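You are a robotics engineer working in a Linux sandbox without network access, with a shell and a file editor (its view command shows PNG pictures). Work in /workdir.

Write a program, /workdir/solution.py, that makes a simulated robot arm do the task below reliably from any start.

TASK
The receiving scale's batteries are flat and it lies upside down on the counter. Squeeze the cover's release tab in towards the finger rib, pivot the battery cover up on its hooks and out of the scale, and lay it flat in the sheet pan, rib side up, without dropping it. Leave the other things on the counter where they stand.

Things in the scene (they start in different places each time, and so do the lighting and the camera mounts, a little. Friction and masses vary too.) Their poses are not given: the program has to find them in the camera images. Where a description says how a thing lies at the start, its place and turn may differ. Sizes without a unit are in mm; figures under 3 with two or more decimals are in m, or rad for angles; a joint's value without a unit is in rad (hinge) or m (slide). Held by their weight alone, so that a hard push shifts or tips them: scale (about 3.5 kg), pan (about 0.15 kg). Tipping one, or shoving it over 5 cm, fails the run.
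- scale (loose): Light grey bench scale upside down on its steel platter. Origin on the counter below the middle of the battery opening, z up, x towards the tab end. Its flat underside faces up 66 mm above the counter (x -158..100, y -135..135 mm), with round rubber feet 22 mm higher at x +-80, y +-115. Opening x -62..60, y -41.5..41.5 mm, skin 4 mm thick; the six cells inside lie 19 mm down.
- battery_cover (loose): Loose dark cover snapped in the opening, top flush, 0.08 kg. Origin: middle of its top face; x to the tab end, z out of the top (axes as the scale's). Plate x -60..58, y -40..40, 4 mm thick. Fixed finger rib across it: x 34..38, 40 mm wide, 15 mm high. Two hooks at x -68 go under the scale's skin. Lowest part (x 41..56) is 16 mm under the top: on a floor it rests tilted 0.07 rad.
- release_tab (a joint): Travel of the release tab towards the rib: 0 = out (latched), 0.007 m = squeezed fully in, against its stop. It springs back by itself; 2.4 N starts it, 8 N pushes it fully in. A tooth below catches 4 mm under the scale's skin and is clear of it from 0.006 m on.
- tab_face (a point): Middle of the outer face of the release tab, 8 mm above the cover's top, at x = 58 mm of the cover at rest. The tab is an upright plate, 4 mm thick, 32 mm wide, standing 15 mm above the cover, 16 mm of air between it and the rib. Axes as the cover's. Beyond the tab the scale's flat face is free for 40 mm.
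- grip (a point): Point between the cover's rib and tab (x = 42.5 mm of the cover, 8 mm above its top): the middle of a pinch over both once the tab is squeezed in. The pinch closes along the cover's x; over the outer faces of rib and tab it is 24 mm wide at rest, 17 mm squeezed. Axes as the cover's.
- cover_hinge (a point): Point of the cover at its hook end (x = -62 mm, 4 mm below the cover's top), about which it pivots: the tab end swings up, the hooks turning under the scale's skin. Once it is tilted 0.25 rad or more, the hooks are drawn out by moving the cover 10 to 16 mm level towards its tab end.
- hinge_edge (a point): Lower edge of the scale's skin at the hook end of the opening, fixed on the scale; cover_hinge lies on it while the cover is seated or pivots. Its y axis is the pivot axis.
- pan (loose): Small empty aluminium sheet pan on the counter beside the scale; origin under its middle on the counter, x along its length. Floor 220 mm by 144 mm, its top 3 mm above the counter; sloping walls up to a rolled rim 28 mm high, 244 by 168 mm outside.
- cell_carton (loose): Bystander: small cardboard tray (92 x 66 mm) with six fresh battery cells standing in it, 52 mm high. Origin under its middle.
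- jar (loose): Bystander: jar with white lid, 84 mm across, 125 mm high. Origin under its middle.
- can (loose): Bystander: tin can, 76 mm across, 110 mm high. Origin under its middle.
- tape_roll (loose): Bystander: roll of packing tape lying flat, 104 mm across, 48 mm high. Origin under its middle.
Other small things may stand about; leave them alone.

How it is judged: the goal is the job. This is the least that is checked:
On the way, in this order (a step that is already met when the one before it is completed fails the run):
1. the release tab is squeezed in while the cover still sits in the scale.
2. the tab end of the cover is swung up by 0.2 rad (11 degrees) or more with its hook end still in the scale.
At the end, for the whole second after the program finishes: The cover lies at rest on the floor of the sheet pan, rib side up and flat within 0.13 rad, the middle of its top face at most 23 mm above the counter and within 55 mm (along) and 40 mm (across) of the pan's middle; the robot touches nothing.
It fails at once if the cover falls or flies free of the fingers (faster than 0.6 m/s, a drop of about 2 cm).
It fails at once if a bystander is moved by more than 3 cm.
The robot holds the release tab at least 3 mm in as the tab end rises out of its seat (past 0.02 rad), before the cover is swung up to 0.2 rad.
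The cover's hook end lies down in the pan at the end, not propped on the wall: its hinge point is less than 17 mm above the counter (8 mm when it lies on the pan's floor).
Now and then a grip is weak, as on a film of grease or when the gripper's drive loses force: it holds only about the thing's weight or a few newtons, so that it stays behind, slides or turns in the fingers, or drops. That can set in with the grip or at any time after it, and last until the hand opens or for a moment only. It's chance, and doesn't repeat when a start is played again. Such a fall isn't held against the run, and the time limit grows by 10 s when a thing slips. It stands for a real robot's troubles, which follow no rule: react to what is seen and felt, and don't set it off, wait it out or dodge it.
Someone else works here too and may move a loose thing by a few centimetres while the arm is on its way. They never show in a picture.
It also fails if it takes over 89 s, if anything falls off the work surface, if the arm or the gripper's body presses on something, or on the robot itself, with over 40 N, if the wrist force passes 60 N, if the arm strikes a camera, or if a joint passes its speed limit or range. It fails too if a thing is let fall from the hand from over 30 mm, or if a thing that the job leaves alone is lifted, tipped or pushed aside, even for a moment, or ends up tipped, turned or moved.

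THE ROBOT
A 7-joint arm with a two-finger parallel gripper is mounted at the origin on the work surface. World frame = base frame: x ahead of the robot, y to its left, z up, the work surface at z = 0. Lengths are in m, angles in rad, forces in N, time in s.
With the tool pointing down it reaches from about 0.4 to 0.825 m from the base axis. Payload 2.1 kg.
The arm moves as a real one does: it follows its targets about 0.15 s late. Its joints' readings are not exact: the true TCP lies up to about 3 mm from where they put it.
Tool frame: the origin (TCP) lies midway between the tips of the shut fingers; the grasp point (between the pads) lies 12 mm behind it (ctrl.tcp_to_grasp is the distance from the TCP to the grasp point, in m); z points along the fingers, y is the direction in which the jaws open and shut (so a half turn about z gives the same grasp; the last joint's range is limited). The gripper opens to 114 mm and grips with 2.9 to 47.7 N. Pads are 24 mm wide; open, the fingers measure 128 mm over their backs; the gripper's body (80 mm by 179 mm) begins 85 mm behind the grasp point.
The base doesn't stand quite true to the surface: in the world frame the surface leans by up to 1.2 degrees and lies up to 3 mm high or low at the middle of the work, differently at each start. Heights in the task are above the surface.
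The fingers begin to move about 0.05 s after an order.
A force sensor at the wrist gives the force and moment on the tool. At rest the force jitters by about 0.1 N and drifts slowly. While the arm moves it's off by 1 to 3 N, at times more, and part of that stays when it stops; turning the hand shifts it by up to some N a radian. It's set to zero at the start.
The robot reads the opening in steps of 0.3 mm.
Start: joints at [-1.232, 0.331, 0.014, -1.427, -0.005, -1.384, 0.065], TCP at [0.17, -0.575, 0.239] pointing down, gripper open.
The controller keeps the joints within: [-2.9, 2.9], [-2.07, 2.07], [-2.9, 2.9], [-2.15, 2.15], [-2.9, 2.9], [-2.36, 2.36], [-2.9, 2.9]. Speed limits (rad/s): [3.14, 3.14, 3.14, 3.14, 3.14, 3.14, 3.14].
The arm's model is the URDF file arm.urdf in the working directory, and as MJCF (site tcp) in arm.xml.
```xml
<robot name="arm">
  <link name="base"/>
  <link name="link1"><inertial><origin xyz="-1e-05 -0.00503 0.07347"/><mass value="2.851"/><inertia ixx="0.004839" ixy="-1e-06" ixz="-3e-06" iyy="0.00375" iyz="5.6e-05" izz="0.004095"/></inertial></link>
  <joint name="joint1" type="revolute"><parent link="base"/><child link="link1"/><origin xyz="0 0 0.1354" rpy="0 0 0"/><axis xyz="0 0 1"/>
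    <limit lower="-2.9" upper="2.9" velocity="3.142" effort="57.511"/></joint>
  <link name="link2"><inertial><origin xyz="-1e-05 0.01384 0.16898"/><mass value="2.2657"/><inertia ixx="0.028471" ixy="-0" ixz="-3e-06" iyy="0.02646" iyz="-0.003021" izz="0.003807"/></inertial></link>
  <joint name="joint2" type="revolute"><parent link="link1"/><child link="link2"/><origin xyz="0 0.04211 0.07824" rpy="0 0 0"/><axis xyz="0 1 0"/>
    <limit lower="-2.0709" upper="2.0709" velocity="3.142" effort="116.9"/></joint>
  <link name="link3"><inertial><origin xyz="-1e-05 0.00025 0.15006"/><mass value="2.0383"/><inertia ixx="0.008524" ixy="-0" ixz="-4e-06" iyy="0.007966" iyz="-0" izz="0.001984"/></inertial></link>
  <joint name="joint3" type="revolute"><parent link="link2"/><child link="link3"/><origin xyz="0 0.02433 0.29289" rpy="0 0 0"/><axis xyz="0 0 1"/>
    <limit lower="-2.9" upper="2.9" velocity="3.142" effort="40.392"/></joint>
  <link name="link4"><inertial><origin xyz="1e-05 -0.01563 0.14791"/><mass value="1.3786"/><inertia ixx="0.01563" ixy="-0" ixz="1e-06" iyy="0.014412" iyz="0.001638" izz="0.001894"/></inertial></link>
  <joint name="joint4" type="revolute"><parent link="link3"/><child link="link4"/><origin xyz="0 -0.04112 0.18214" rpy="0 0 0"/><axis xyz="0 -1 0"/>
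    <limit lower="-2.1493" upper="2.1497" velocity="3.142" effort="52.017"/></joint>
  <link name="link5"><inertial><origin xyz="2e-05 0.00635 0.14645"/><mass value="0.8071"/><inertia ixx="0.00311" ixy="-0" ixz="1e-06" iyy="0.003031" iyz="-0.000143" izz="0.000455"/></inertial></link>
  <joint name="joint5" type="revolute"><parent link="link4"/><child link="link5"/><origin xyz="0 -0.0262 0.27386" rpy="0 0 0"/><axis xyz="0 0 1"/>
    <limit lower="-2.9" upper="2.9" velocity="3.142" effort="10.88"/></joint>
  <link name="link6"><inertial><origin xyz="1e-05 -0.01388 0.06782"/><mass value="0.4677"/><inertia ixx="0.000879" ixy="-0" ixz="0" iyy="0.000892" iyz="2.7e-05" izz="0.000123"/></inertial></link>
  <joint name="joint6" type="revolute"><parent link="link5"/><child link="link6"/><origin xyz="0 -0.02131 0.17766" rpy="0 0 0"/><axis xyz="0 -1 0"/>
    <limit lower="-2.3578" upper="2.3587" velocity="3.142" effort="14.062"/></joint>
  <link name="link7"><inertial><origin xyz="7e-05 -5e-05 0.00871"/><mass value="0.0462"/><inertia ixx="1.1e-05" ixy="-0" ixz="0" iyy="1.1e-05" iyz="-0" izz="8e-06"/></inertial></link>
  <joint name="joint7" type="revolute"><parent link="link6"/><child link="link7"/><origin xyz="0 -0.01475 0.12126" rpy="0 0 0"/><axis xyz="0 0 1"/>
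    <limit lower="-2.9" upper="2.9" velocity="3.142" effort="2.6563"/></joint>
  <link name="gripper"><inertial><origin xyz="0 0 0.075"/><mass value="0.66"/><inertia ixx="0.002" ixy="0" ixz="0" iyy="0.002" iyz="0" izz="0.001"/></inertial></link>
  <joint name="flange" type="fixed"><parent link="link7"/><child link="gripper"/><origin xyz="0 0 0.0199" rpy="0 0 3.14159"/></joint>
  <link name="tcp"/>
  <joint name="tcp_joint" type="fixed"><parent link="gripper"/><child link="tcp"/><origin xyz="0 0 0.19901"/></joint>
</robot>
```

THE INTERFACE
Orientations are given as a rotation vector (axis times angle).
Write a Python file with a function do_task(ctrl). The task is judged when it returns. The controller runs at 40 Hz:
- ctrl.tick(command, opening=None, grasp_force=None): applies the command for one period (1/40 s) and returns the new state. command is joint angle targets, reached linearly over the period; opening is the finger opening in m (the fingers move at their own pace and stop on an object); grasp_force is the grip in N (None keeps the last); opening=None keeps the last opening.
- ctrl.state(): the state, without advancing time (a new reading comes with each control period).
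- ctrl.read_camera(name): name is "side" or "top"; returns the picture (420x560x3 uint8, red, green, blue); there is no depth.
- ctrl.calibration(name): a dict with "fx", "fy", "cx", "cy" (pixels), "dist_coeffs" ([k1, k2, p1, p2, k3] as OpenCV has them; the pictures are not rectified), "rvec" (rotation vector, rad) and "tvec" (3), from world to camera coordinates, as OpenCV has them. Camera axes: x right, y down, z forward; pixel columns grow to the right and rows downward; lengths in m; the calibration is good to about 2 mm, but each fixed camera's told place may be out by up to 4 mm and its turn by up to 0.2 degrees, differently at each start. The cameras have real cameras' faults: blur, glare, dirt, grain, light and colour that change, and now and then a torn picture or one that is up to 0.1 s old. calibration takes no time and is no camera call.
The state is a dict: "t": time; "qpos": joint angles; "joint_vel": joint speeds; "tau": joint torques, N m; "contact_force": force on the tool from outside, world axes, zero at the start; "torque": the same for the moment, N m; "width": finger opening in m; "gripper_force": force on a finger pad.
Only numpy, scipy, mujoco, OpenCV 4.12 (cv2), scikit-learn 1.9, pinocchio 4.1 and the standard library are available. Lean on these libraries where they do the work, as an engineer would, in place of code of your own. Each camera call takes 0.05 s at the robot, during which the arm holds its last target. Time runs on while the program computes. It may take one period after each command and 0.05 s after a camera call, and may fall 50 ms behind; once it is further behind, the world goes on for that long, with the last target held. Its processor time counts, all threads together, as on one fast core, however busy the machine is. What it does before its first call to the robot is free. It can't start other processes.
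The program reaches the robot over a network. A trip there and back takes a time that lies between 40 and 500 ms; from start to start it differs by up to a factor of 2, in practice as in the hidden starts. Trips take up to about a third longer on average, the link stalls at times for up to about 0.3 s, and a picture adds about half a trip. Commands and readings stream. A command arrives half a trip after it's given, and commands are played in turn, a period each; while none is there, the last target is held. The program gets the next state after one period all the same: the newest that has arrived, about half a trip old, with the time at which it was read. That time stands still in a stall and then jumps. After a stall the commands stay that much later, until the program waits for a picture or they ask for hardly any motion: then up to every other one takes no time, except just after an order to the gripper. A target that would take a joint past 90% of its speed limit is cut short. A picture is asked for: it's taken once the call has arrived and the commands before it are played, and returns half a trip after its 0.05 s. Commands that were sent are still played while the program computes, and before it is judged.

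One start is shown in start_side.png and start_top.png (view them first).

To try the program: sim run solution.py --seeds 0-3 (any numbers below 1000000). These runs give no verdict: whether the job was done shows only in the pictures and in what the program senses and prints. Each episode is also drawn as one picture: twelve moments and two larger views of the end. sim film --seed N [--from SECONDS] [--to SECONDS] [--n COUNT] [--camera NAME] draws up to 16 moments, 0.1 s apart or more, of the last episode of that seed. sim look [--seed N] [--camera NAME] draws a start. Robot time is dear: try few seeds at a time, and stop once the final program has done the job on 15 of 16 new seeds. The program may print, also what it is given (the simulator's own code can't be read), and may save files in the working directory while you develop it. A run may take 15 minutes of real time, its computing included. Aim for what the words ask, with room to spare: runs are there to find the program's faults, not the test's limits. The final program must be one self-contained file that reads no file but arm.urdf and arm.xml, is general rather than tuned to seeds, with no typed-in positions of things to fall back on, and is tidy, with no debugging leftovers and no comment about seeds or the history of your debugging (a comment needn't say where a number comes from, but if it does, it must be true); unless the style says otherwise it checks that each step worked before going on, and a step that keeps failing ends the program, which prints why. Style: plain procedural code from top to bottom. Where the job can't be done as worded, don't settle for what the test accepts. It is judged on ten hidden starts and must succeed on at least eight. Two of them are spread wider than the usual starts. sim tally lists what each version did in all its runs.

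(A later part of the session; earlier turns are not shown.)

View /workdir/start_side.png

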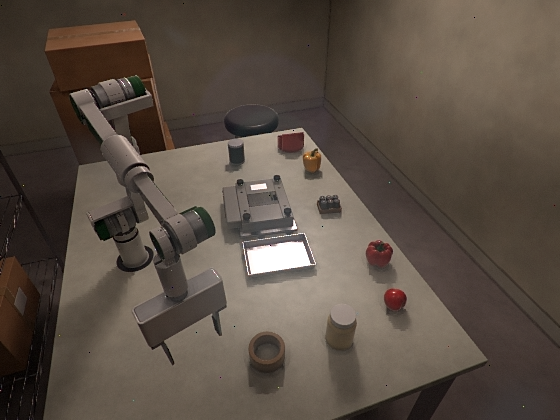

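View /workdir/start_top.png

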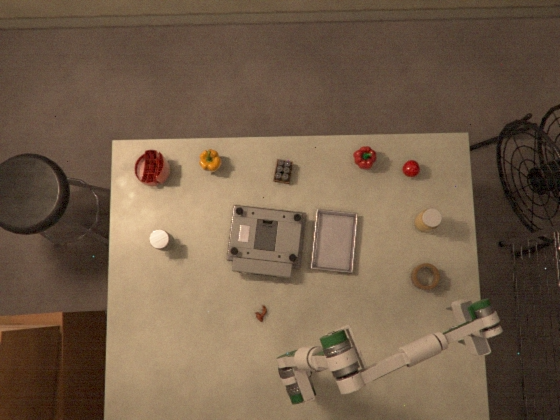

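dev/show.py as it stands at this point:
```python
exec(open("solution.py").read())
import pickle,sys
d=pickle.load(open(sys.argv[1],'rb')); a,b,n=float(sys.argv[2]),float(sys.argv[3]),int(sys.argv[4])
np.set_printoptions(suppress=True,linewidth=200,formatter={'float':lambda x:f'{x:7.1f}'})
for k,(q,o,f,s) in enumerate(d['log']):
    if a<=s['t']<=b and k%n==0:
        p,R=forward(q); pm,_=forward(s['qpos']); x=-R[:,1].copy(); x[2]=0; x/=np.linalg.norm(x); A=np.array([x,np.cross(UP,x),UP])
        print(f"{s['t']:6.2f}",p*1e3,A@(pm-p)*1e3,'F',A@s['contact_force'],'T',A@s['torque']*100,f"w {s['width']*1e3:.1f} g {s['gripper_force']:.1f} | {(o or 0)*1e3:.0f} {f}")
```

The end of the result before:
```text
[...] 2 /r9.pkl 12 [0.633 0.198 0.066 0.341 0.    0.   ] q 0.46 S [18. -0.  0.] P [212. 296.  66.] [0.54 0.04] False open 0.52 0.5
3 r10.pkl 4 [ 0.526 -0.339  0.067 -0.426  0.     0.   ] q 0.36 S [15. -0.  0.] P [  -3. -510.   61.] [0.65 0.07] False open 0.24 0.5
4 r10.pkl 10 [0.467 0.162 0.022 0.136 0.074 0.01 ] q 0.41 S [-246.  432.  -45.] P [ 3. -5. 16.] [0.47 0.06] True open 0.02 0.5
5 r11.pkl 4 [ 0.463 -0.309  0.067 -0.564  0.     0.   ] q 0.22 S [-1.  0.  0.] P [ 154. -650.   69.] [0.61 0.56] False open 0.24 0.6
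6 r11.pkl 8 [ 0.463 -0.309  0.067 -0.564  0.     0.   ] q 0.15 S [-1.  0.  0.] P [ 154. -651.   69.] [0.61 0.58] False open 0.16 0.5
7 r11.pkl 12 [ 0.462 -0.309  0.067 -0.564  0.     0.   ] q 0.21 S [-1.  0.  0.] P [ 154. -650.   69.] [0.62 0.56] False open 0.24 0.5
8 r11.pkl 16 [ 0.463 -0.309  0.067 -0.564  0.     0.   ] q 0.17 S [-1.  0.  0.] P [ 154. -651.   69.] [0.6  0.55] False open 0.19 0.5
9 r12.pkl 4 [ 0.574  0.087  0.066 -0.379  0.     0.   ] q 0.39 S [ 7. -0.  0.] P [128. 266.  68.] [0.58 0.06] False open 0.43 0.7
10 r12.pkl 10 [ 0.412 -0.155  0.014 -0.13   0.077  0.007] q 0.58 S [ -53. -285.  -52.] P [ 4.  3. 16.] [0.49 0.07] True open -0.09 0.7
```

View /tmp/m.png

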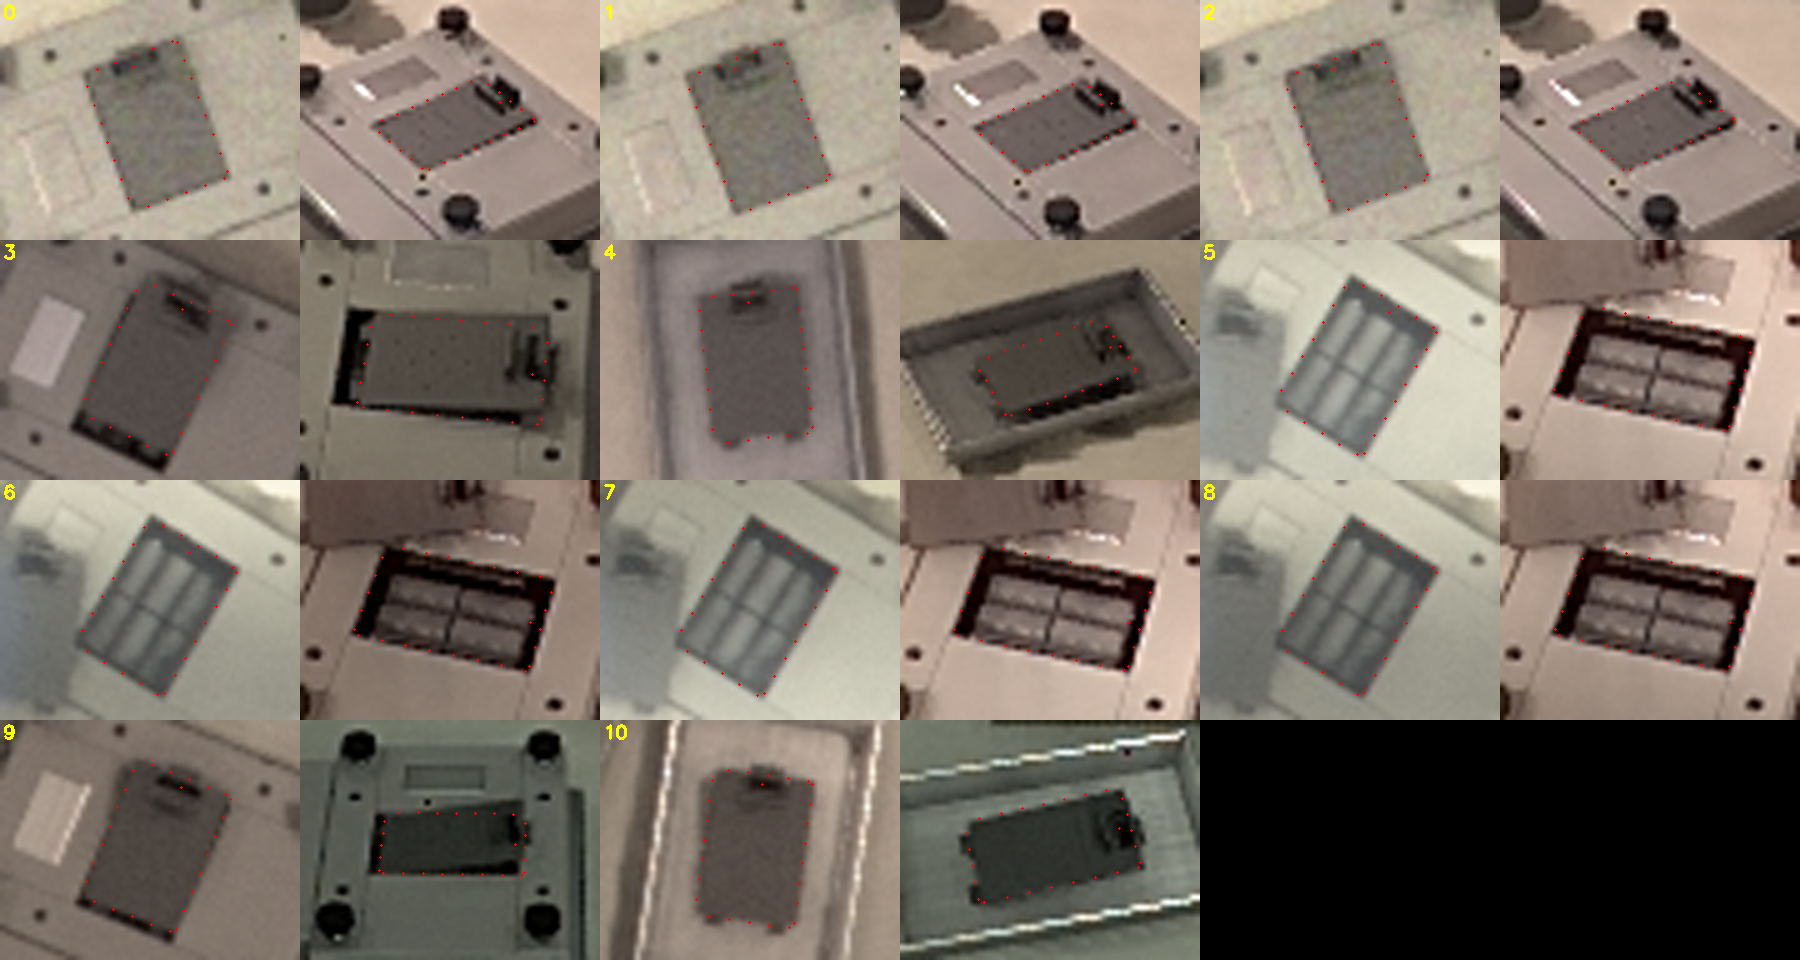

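```bash
cd /workdir; python dev/show.py data/r9.pkl 12.6 20 5 | cut -c1-150; echo;  python dev/show.py data/r9.pkl 33.6 41.5 5| cut -c1-150
```

```text
 12.64 [  667.8   210.0    65.2] [    0.2     0.1     0.4] F [    0.3    -0.3    -0.4] T [   -1.0    -2.9     0.0] w 69.9 g 0.0 | 70 38.0
 12.77 [  667.8   210.0    65.2] [    0.1     0.1     0.2] F [    0.2    -0.6    -0.2] T [   -0.3    -2.8     0.7] w 69.9 g 0.0 | 0 3.0
 12.89 [  667.8   210.0    65.2] [    0.0     0.1     0.1] F [    0.2    -0.3    -0.0] T [   -1.1    -3.1     0.9] w 69.9 g 0.0 | 0 3.0
 13.02 [  667.8   210.0    65.2] [    0.0     0.1     0.0] F [    0.4    -0.5    -0.1] T [   -0.6    -3.8     0.4] w 66.3 g 0.0 | 0 3.0
 13.14 [  667.8   210.0    65.2] [    0.0     0.1     0.0] F [    0.1    -0.3    -0.2] T [   -1.0    -2.8    -0.1] w 51.0 g 0.0 | 0 3.0
 13.27 [  667.8   210.0    65.2] [   -0.5     0.1    -0.0] F [   -0.1    -0.9     0.4] T [   -0.4    41.1    -0.8] w 34.2 g 1.8 | 0 3.0
 13.39 [  667.8   210.0    65.2] [   -3.4     0.1    -0.3] F [   -5.9    -0.3     5.5] T [   -3.3   126.6    -5.1] w 28.5 g 3.0 | 35 3.0
 13.52 [  666.5   209.5    65.2] [   -2.1     0.1    -0.4] F [   -5.6     0.1     5.8] T [    2.0   136.3    -5.7] w 28.2 g 3.1 | 35 3.0
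 13.64 [  663.5   208.4    65.2] [    1.3     0.1    -0.4] F [   -4.7    -0.1     4.4] T [   -0.6   114.7    -1.9] w 28.8 g 2.8 | 35 3.0
 13.77 [  660.5   207.4    65.2] [    7.3     0.1    -0.6] F [   -0.5    -0.4     0.6] T [    0.1    18.7    -1.1] w 34.5 g 0.5 | 35 3.0
 13.89 [  659.2   206.9    65.2] [    8.8     0.2    -1.4] F [    0.5    -0.5     3.6] T [   -1.8    -1.3     0.2] w 35.1 g 1.8 | 35 3.0
 14.02 [  659.2   206.9    65.2] [    6.4     0.2    -1.3] F [    0.2     0.2     3.0] T [   -2.5    -9.1     0.4] w 35.1 g 1.3 | 35 3.0
 14.14 [  659.2   206.9    65.2] [    2.5     0.3    -1.2] F [    0.4     0.3     1.1] T [   -0.4    -4.2     1.5] w 35.1 g 0.0 | 35 3.0
 14.27 [  659.2   206.9    65.2] [    0.4     0.5    -1.3] F [    0.0     0.3     0.6] T [    2.2    -9.3     1.4] w 35.1 g 0.7 | 35 3.0
 14.39 [  659.2   206.9    65.2] [   -0.3     0.4    -1.2] F [    0.8    -0.2    -0.9] T [   -0.7    -3.3    -0.2] w 35.1 g 0.0 | 35 3.0
 14.52 [  659.2   206.9    65.2] [   -1.4     0.4    -0.8] F [    0.6    -0.3    -1.0] T [   -1.1    -3.4    -0.8] w 35.1 g 0.0 | 35 3.0
 14.64 [  659.2   206.9    65.2] [   -1.8     0.2    -0.6] F [    0.7    -0.3     0.1] T [   -1.0    -4.5    -0.2] w 35.1 g 0.0 | 35 3.0
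 14.77 [  659.2   206.9    65.2] [   -1.3     0.2    -0.4] F [    0.2    -0.5    -0.1] T [   -0.8    -1.8     0.7] w 35.1 g 0.0 | 35 3.0
 14.89 [  659.2   206.9    65.2] [   -0.9     0.2    -0.4] F [    0.3    -0.3    -0.2] T [   -1.4    -3.0     0.3] w 35.1 g 0.0 | 35 3.0
 15.02 [  659.2   206.9    65.2] [   -0.7     0.2    -0.3] F [    0.5     0.0    -0.0] T [   -0.6    -3.1     0.4] w 35.1 g 0.0 | 35 3.0
 15.14 [  659.2   206.9    65.2] [   -0.6     0.1    -0.3] F [    0.6    -0.1    -0.1] T [   -0.8    -2.3     0.1] w 35.1 g 0.0 | 35 3.0
 15.27 [  659.2   206.9    65.2] [   -0.5    -0.1    -0.3] F [    0.5    -0.1    -0.2] T [   -1.0    -2.9     0.5] w 35.1 g 0.0 | 0 38.0
 15.39 [  659.2   206.9    65.2] [   -0.5    -0.1    -0.3] F [    0.1    -0.2    -0.2] T [   -1.3    -3.4     0.8] w 35.1 g 0.0 | 0 38.0
 15.52 [  659.2   206.9    65.2] [   -0.4    -0.1    -0.3] F [    0.2     0.0    -0.2] T [   -0.7    -3.5    -0.8] w 31.5 g 0.0 | 0 38.0
 15.64 [  659.2   206.9    65.2] [   -0.5    -0.0    -0.3] F [   -0.2    -0.4     0.5] T [    0.1    -1.1     0.6] w 16.5 g 36.0 | 0 38.0
 15.77 [  659.2   206.9    65.2] [   -0.4    -0.1    -0.3] F [    0.3    -0.4    -0.4] T [    0.7    -2.8    -0.4] w 16.5 g 37.9 | 0 38.0
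 15.89 [  659.2   206.9    65.2] [   -0.4    -0.0    -0.3] F [    0.6    -0.2    -0.3] T [    0.1    -3.5     0.1] w 16.5 g 37.9 | 0 38.0
 16.02 [  659.2   206.9    65.2] [   -0.4    -0.0    -0.3] F [    0.5     0.1    -0.3] T [    1.8    -3.0     0.2] w 16.5 g 37.9 | 0 38.0
 16.14 [  658.8   206.7    65.0] [    0.0    -0.0    -0.1] F [    0.4    -0.2    -0.4] T [    0.7    -2.8     0.3] w 16.5 g 37.9 | 0 38.0
 16.27 [  658.8   206.7    65.7] [    0.0    -0.0    -0.8] F [    0.5    -0.2    -0.4] T [    0.7    -3.5    -0.1] w 16.5 g 37.9 | 0 38.0
 16.39 [  658.7   206.7    66.8] [    0.2    -0.0    -1.8] F [    0.4    -0.0    -0.8] T [   -0.4     4.0     0.3] w 16.5 g 37.9 | 0 38.0
 16.52 [  658.6   206.6    68.4] [    0.4    -0.0    -2.8] F [   -1.4    -0.1    -0.9] T [    2.5    33.4    -6.5] w 16.5 g 37.9 | 0 38.0
 16.64 [  658.4   206.6    70.4] [    0.5    -0.3    -4.3] F [   -1.6    -0.2    -1.4] T [    2.5    32.2    -6.1] w 16.5 g 37.9 | 0 38.0
 16.77 [  658.2   206.5    72.6] [    0.7    -0.6    -5.4] F [   -1.8    -0.4    -1.2] T [    2.4    29.4    -6.5] w 16.5 g 37.9 | 0 38.0
 16.89 [  657.9   206.4    75.1] [    2.3    -0.5    -5.8] F [    0.9    -0.4    -1.2] T [    9.2     0.3    -5.2] w 16.5 g 37.9 | 0 38.0
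 17.02 [  657.5   206.2    77.7] [    2.0     0.3    -6.2] F [    0.1    -0.2    -1.3] T [    0.1    -1.8     0.1] w 16.5 g 37.9 | 0 38.0
 17.14 [  657.0   206.1    80.4] [    1.8    -0.2    -6.9] F [    0.3    -0.3    -0.8] T [    1.5    -0.8    -0.6] w 16.5 g 37.9 | 0 38.0
 17.27 [  656.4   205.9    83.1] [    1.7    -0.2    -7.3] F [    0.1     0.3    -1.4] T [    2.0     0.9    -0.5] w 16.5 g 37.9 | 0 38.0
 17.39 [  655.8   205.7    85.8] [    1.8    -0.2    -7.4] F [   -0.1    -0.4    -1.3] T [    3.8     2.8    -0.4] w 16.5 g 37.9 | 0 38.0
 17.52 [  655.2   205.4    88.2] [    1.8    -0.2    -7.3] F [   -0.0    -0.6    -1.3] T [    1.2     4.5    -0.2] w 16.5 g 37.9 | 0 38.0
 17.64 [  654.6   205.2    90.5] [    1.8    -0.2    -6.9] F [    0.6    -0.6    -0.8] T [    0.3     6.1     0.6] w 16.5 g 37.9 | 0 38.0
 17.77 [  654.0   205.0    92.5] [    1.8    -0.2    -6.3] F [    0.2    -0.9    -0.3] T [    2.1     9.4    -0.2] w 16.5 g 37.9 | 0 38.0
 17.89 [  653.4   204.8    94.2] [    1.7    -0.1    -5.6] F [   -0.2    -0.1    -1.3] T [   -0.4    10.3     0.6] w 16.5 g 37.9 | 28 38.0
 18.02 [  653.0   204.6    95.4] [    1.5    -0.0    -4.6] F [    0.6    -0.3    -1.1] T [    0.3    12.1     0.4] w 16.5 g 37.9 | 28 38.0
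 18.14 [  653.2   204.7    95.0] [    1.3    -0.1    -1.9] F [   -0.6    -0.3    -0.3] T [   -1.9     9.0    -0.4] w 25.2 g 0.0 | 28 38.0
 18.27 [  654.2   205.1    91.8] [   -0.7    -0.1     2.9] F [    0.1    -0.7     0.5] T [   -1.2    12.1    -0.0] w 27.9 g 0.0 | 0 38.0
 18.39 [  655.5   205.5    87.3] [   -2.7    -0.1     8.3] F [    0.1    -0.2    -0.3] T [   -1.1    14.3     0.8] w 27.9 g 0.0 | 0 38.0
 18.52 [  656.7   205.9    82.1] [   -4.9    -0.2    12.7] F [    0.0    -0.3     0.1] T [   -0.3     0.0    -0.0] w 21.6 g 0.3 | 0 38.0
 18.64 [  657.5   206.2    77.7] [   -6.3    -0.4    12.6] F [    0.2    -1.2    -0.6] T [   -5.0     0.8    -0.5] w 5.7 g 0.0 | 9 38.0
 18.77 [  657.5   206.2    77.7] [   -3.9    -0.4    10.9] F [   -5.8    -0.1     8.9] T [   13.3    83.9     2.6] w 0.6 g 5.2 | 17 38.0
 18.89 [  657.5   206.2    77.7] [   -3.1    -0.4     9.8] F [  -10.9     2.2    21.6] T [   34.5   196.2     5.9] w 0.6 g 12.5 | 25 38.0
 19.02 [  657.5   206.2    77.7] [    2.0    -0.7    10.4] F [   -8.9     1.1    22.5] T [   21.1   106.6     2.7] w 12.3 g 12.3 | 33 38.0
 19.14 [  657.5   206.2    77.7] [    3.7    -1.2    10.8] F [   -7.8    -0.4    20.3] T [   12.7    59.9    -3.0] w 21.6 g 10.2 | 40 38.0
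 19.27 [  657.5   206.2    77.7] [    0.2    -1.4    10.3] F [  -12.2     1.1    22.7] T [   24.5   154.5    -0.1] w 29.7 g 11.9 | 40 38.0
 19.39 [  657.5   206.2    77.7] [    1.0    -2.0     9.8] F [   -7.5     0.1    17.9] T [   13.1    83.5     0.1] w 37.8 g 9.2 | 40 38.0
 19.52 [  656.9   206.0    82.4] [    1.8    -2.1     5.0] F [   -7.7     0.2    18.2] T [   14.1    83.3    -0.5] w 39.9 g 9.5 | 40 38.0
 19.64 [  655.7   205.6    92.6] [    3.0    -2.1    -5.3] F [   -8.2     0.7    18.2] T [   14.8    87.6    -0.1] w 39.9 g 9.6 | 40 38.0
 19.77 [  654.5   205.2   102.9] [    4.2    -2.1   -15.5] F [   -7.2     0.2    17.4] T [   14.0    74.9    -1.0] w 39.9 g 9.1 | 40 38.0
 19.89 [  654.0   205.0   107.5] [    4.2    -2.0   -19.5] F [    0.1    -0.3     3.2] T [   -4.7    -5.5    -1.9] w 39.9 g 1.7 | 40 38.0

 33.62 [  678.4   211.6    72.5] [    0.1    -0.1     0.5] F [    0.2    -0.2    -0.4] T [   -1.6     0.9    -0.2] w 69.9 g 0.0 | 70 38.0
 33.75 [  678.4   211.6    72.5] [    0.0    -0.1     0.2] F [    0.4    -0.4    -0.1] T [   -1.3     0.3     0.4] w 69.9 g 0.0 | 0 3.0
 33.88 [  678.4   211.6    72.5] [   -0.0    -0.1     0.1] F [    0.2    -0.1     0.0] T [   -0.8     0.3    -0.3] w 69.9 g 0.0 | 0 3.0
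 34.00 [  678.4   211.6    72.5] [   -0.0    -0.1     0.0] F [    0.2    -0.0    -0.4] T [   -1.2    -0.1     0.0] w 66.3 g 0.0 | 0 3.0
 34.12 [  678.4   211.6    72.5] [   -0.0    -0.1     0.0] F [   -0.1    -0.3    -0.2] T [   -0.8    -0.2     0.6] w 51.0 g 0.0 | 0 3.0
 34.25 [  678.4   211.6    72.5] [   -2.1    -0.2    -0.4] F [   -4.1    -0.4     2.3] T [    4.4    89.2    -1.2] w 34.2 g 2.0 | 0 3.0
 34.38 [  678.4   211.6    72.5] [   -3.7    -0.2    -0.5] F [   -5.7    -0.3     5.2] T [   -1.1   132.2    -2.2] w 25.5 g 3.0 | 30 3.0
 34.50 [  677.3   211.2    72.4] [   -2.5    -0.2    -0.4] F [   -6.0     0.0     4.7] T [    0.7   131.1    -1.6] w 25.5 g 3.0 | 30 3.0
 34.62 [  675.0   210.4    72.2] [    0.0    -0.2    -0.3] F [   -6.1     0.0     5.0] T [    1.4   131.1    -2.2] w 25.5 g 3.0 | 30 3.0
 34.75 [  672.6   209.6    72.1] [    2.7    -0.2    -0.4] F [   -4.7    -0.3     4.1] T [    1.1   105.3    -1.3] w 29.7 g 2.4 | 30 3.0
 34.88 [  671.5   209.3    72.0] [    3.9    -0.2    -1.0] F [   -4.3    -0.2     6.5] T [    1.4   101.9    -1.6] w 30.0 g 3.6 | 30 3.0
 35.00 [  671.5   209.3    72.0] [    2.5    -0.2    -1.0] F [   -3.3    -0.2     6.0] T [    1.0    81.6    -1.8] w 30.0 g 3.4 | 30 3.0
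 35.12 [  671.5   209.3    72.0] [    1.3    -0.2    -1.1] F [   -2.8     0.1     5.5] T [    0.1    59.9    -1.4] w 30.0 g 3.0 | 30 3.0
 35.25 [  671.5   209.3    72.0] [    1.2    -0.2    -1.0] F [   -1.4    -0.1     5.1] T [    0.4    39.4    -0.1] w 30.0 g 2.7 | 30 3.0
 35.38 [  671.5   209.3    72.0] [    1.2    -0.2    -1.0] F [   -1.2    -0.3     4.8] T [   -0.3    35.9     0.4] w 30.0 g 2.7 | 30 3.0
 35.50 [  671.5   209.3    72.0] [    1.2    -0.2    -1.0] F [   -1.3    -0.1     4.7] T [   -0.7    35.6    -0.3] w 30.0 g 2.7 | 30 3.0
 35.62 [  671.5   209.3    72.0] [    1.2    -0.2    -1.0] F [   -1.2     0.0     5.0] T [   -0.5    34.5    -0.9] w 30.0 g 2.7 | 30 3.0
 35.75 [  671.5   209.3    72.0] [    1.2    -0.2    -1.0] F [   -1.1    -0.1     4.8] T [   -0.5    34.9    -0.5] w 30.0 g 2.7 | 30 3.0
 35.88 [  671.5   209.3    72.0] [    1.2    -0.2    -1.0] F [   -1.3    -0.0     5.0] T [   -0.6    34.7     0.4] w 30.0 g 2.7 | 30 3.0
 36.00 [  671.5   209.3    72.0] [    1.2    -0.2    -1.0] F [   -1.3    -0.2     4.9] T [   -0.2    34.9    -0.6] w 30.0 g 2.7 | 30 3.0
 36.12 [  671.5   209.3    72.0] [    1.2    -0.2    -1.0] F [   -1.3    -0.4     4.9] T [   -0.5    34.4    -0.1] w 30.0 g 2.7 | 30 3.0
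 36.25 [  671.5   209.3    72.0] [    1.2    -0.2    -1.0] F [   -1.3    -0.2     4.9] T [   -1.0    35.7     0.4] w 30.0 g 2.7 | 0 38.0
 36.38 [  671.5   209.3    72.0] [    1.2    -0.2    -1.0] F [   -1.4    -0.1     4.9] T [    0.0    35.7    -0.8] w 30.0 g 2.7 | 0 38.0
 36.50 [  671.5   209.3    72.0] [    0.0    -0.2    -1.2] F [   -3.9     0.2     7.0] T [    3.4    90.8    -0.6] w 26.4 g 3.9 | 0 38.0
 36.62 [  671.5   209.3    72.0] [    1.8    -0.2    -1.1] F [    0.5    -0.1     3.5] T [   -2.0    -5.3    -0.4] w 16.5 g 40.2 | 0 38.0
 36.75 [  671.5   209.3    72.0] [    1.8    -0.2    -1.1] F [    0.8    -0.2     2.4] T [   -3.4    -7.2     0.4] w 16.5 g 40.2 | 0 38.0
 36.88 [  671.5   209.3    72.0] [    1.5    -0.2    -1.1] F [    0.8    -0.6     1.9] T [   -2.8    -6.4     0.4] w 16.5 g 40.2 | 0 38.0
 37.00 [  671.5   209.3    72.0] [    0.2    -0.1    -1.1] F [    0.1    -0.7     0.9] T [   -1.4    -7.8     0.4] w 16.5 g 40.4 | 0 38.0
 37.12 [  673.2   209.6    71.1] [   -2.7     0.2    -0.2] F [   -0.3    -0.2     0.5] T [   -0.9    -3.1     0.4] w 16.5 g 40.4 | 0 38.0
 37.25 [  673.1   209.6    71.7] [   -2.8     0.2    -0.8] F [    0.2    -0.2    -0.3] T [   -0.1    -4.2    -0.2] w 16.5 g 40.4 | 0 38.0
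 37.38 [  673.0   209.5    72.7] [   -2.7     0.2    -1.8] F [    0.4    -0.1    -0.3] T [   -0.4    -2.7     1.3] w 16.5 g 40.4 | 0 38.0
 37.50 [  672.8   209.5    74.0] [   -1.3     0.2    -3.1] F [    0.5    -0.1    -0.3] T [   -0.9     2.4     0.5] w 16.5 g 40.3 | 0 38.0
 37.62 [  672.6   209.4    75.7] [    0.5     0.3    -4.1] F [    0.3    -0.2    -0.7] T [   -3.6     8.0     0.0] w 16.5 g 40.2 | 0 38.0
 37.75 [  672.3   209.3    77.5] [    0.6     0.3    -5.6] F [    1.3     0.3    -3.4] T [   -4.0     5.6     1.6] w 16.5 g 39.4 | 0 38.0
 37.88 [  671.9   209.2    79.5] [   -0.0     0.3    -7.4] F [    2.1    -0.1    -6.5] T [   -5.0     8.7     1.1] w 16.5 g 39.3 | 0 38.0
 38.00 [  671.5   209.0    81.6] [   -0.8     0.3    -9.3] F [    3.1    -0.2   -11.4] T [   -5.2    12.3     2.0] w 16.5 g 38.2 | 0 38.0
 38.12 [  671.0   208.9    83.7] [   -1.4     0.3   -10.5] F [    3.3    -0.5   -14.1] T [   -6.9    27.6     1.0] w 16.5 g 39.1 | 0 38.0
 38.25 [  670.5   208.7    85.9] [   -2.0     0.3    -9.9] F [    2.0    -0.1   -14.5] T [   -6.4    78.6     2.8] w 16.5 g 38.9 | 0 38.0
 38.38 [  670.0   208.5    88.0] [   -2.6     0.3    -9.4] F [    0.1     0.2   -14.6] T [   -3.2   130.7     3.7] w 16.5 g 38.7 | 0 38.0
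 38.50 [  669.5   208.3    89.9] [   -3.0     0.3    -9.1] F [   -2.6     0.1   -15.8] T [   -1.4   183.6     4.9] w 16.5 g 41.1 | 0 38.0
 38.62 [  669.7   208.4    89.1] [   -4.0     0.2    -6.2] F [   -3.9    -0.4   -16.5] T [   -0.2   239.2     2.9] w 16.5 g 41.0 | 0 38.0
 38.75 [  670.7   208.8    85.0] [   -4.2    -0.2     0.9] F [   -3.8    -0.7   -16.7] T [   -1.9   246.8    -0.6] w 16.5 g 41.2 | 0 38.0
 38.88 [  671.7   209.1    80.7] [   -3.5    -0.6     8.9] F [   -3.7    -0.1   -15.4] T [   -4.7   233.5    -1.0] w 16.5 g 41.3 | 0 38.0
 39.00 [  672.4   209.3    76.7] [   -3.8    -0.6    13.2] F [   -3.1    -0.5   -14.1] T [   -1.3   197.3    -0.3] w 16.5 g 41.3 | 0 38.0
 39.12 [  672.9   209.5    73.5] [   -2.5    -0.6    13.1] F [   -0.1    -0.4   -17.0] T [   -6.1   149.5    -1.7] w 16.5 g 41.5 | 0 38.0
 39.25 [  673.1   209.6    71.4] [   -0.8    -0.6    11.1] F [   -0.9    -1.1   -17.6] T [   -2.2   107.3    -1.9] w 16.5 g 42.3 | 0 38.0
 39.38 [  673.2   209.6    71.0] [    1.1    -0.5     8.1] F [    0.2    -0.3   -17.2] T [   -3.5    78.3    -1.1] w 16.5 g 42.5 | 0 38.0
 39.50 [  673.2   209.6    71.0] [    2.5    -0.5     5.4] F [    0.6    -0.3   -17.9] T [   -8.0    42.0    -1.7] w 16.5 g 42.9 | 0 38.0
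 39.62 [  673.2   209.6    71.0] [    3.3    -0.5     3.3] F [    2.2    -1.7   -17.3] T [  -14.6    -6.3    -4.8] w 16.5 g 43.2 | 0 38.0
 39.75 [  673.2   209.6    71.0] [    3.8    -0.5     2.1] F [    2.2    -1.0   -17.3] T [  -18.8    -5.6    -3.6] w 16.5 g 43.1 | 0 38.0
 39.88 [  673.2   209.6    71.0] [    3.7    -0.4     1.8] F [    3.0    -0.9   -16.4] T [  -15.0   -29.8    -0.9] w 16.5 g 43.2 | 0 38.0
 40.00 [  673.2   209.6    71.0] [    2.4     0.4     1.5] F [    2.6    -0.5   -15.5] T [   -9.2   -24.5    -0.4] w 16.5 g 43.5 | 0 38.0
 40.12 [  673.2   209.6    71.0] [    2.1     0.5     1.5] F [    2.8    -0.4   -13.4] T [   -1.0   -34.3     0.9] w 16.5 g 43.7 | 0 38.0
 40.25 [  673.2   209.6    71.0] [    0.9     0.3     3.5] F [   -0.1    -0.0    -4.5] T [    1.2   -14.1     1.4] w 16.5 g 38.2 | 0 38.0
 40.38 [  673.2   209.6    71.0] [    0.9     0.1     3.8] F [   -1.5    -0.4    -3.8] T [   -0.9     1.4     0.7] w 16.5 g 38.3 | 0 38.0
 40.50 [  673.2   209.6    71.0] [    1.0     0.1     3.4] F [   -2.1    -0.3    -2.6] T [   -3.0    23.5     0.1] w 16.5 g 38.1 | 0 38.0
 40.62 [  673.2   209.6    71.0] [    1.1     0.0     2.8] F [   -1.2    -0.3    -2.5] T [   -1.2    21.1     0.2] w 16.5 g 38.1 | 0 38.0
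 40.75 [  673.2   209.6    71.0] [    1.2    -0.0     2.4] F [   -0.7    -0.3    -1.6] T [   -1.4    18.0    -0.1] w 16.5 g 38.0 | 0 38.0
 40.88 [  673.2   209.6    70.1] [    1.3     0.0     2.8] F [   -0.4    -0.1    -1.0] T [   -0.7    10.6    -2.3] w 16.5 g 38.0 | 0 38.0
 41.00 [  673.2   209.6    68.6] [    1.2     0.1     3.7] F [    0.3    -0.3    -0.8] T [   -0.4    -1.0     0.5] w 16.5 g 38.0 | 0 38.0
 41.12 [  673.2   209.6    67.1] [    0.8     0.1     4.4] F [    0.5    -0.7    -0.9] T [   -0.2    -0.6    -0.0] w 16.5 g 38.0 | 0 38.0
 41.25 [  673.2   209.6    65.6] [    0.5     0.1     4.7] F [    0.1    -0.4     0.5] T [   -2.0     8.1    -0.8] w 16.5 g 38.0 | 0 38.0
 41.38 [  673.2   209.6    68.6] [    0.6     0.1     0.9] F [    0.2    -0.3     2.3] T [   -1.4    28.0    -2.8] w 16.5 g 40.5 | 0 38.0
 41.50 [  673.2   209.7    76.1] [    0.7     0.1    -7.6] F [    0.2    -0.2     5.4] T [   -0.5    47.5    -3.2] w 16.5 g 40.4 | 0 38.0
```

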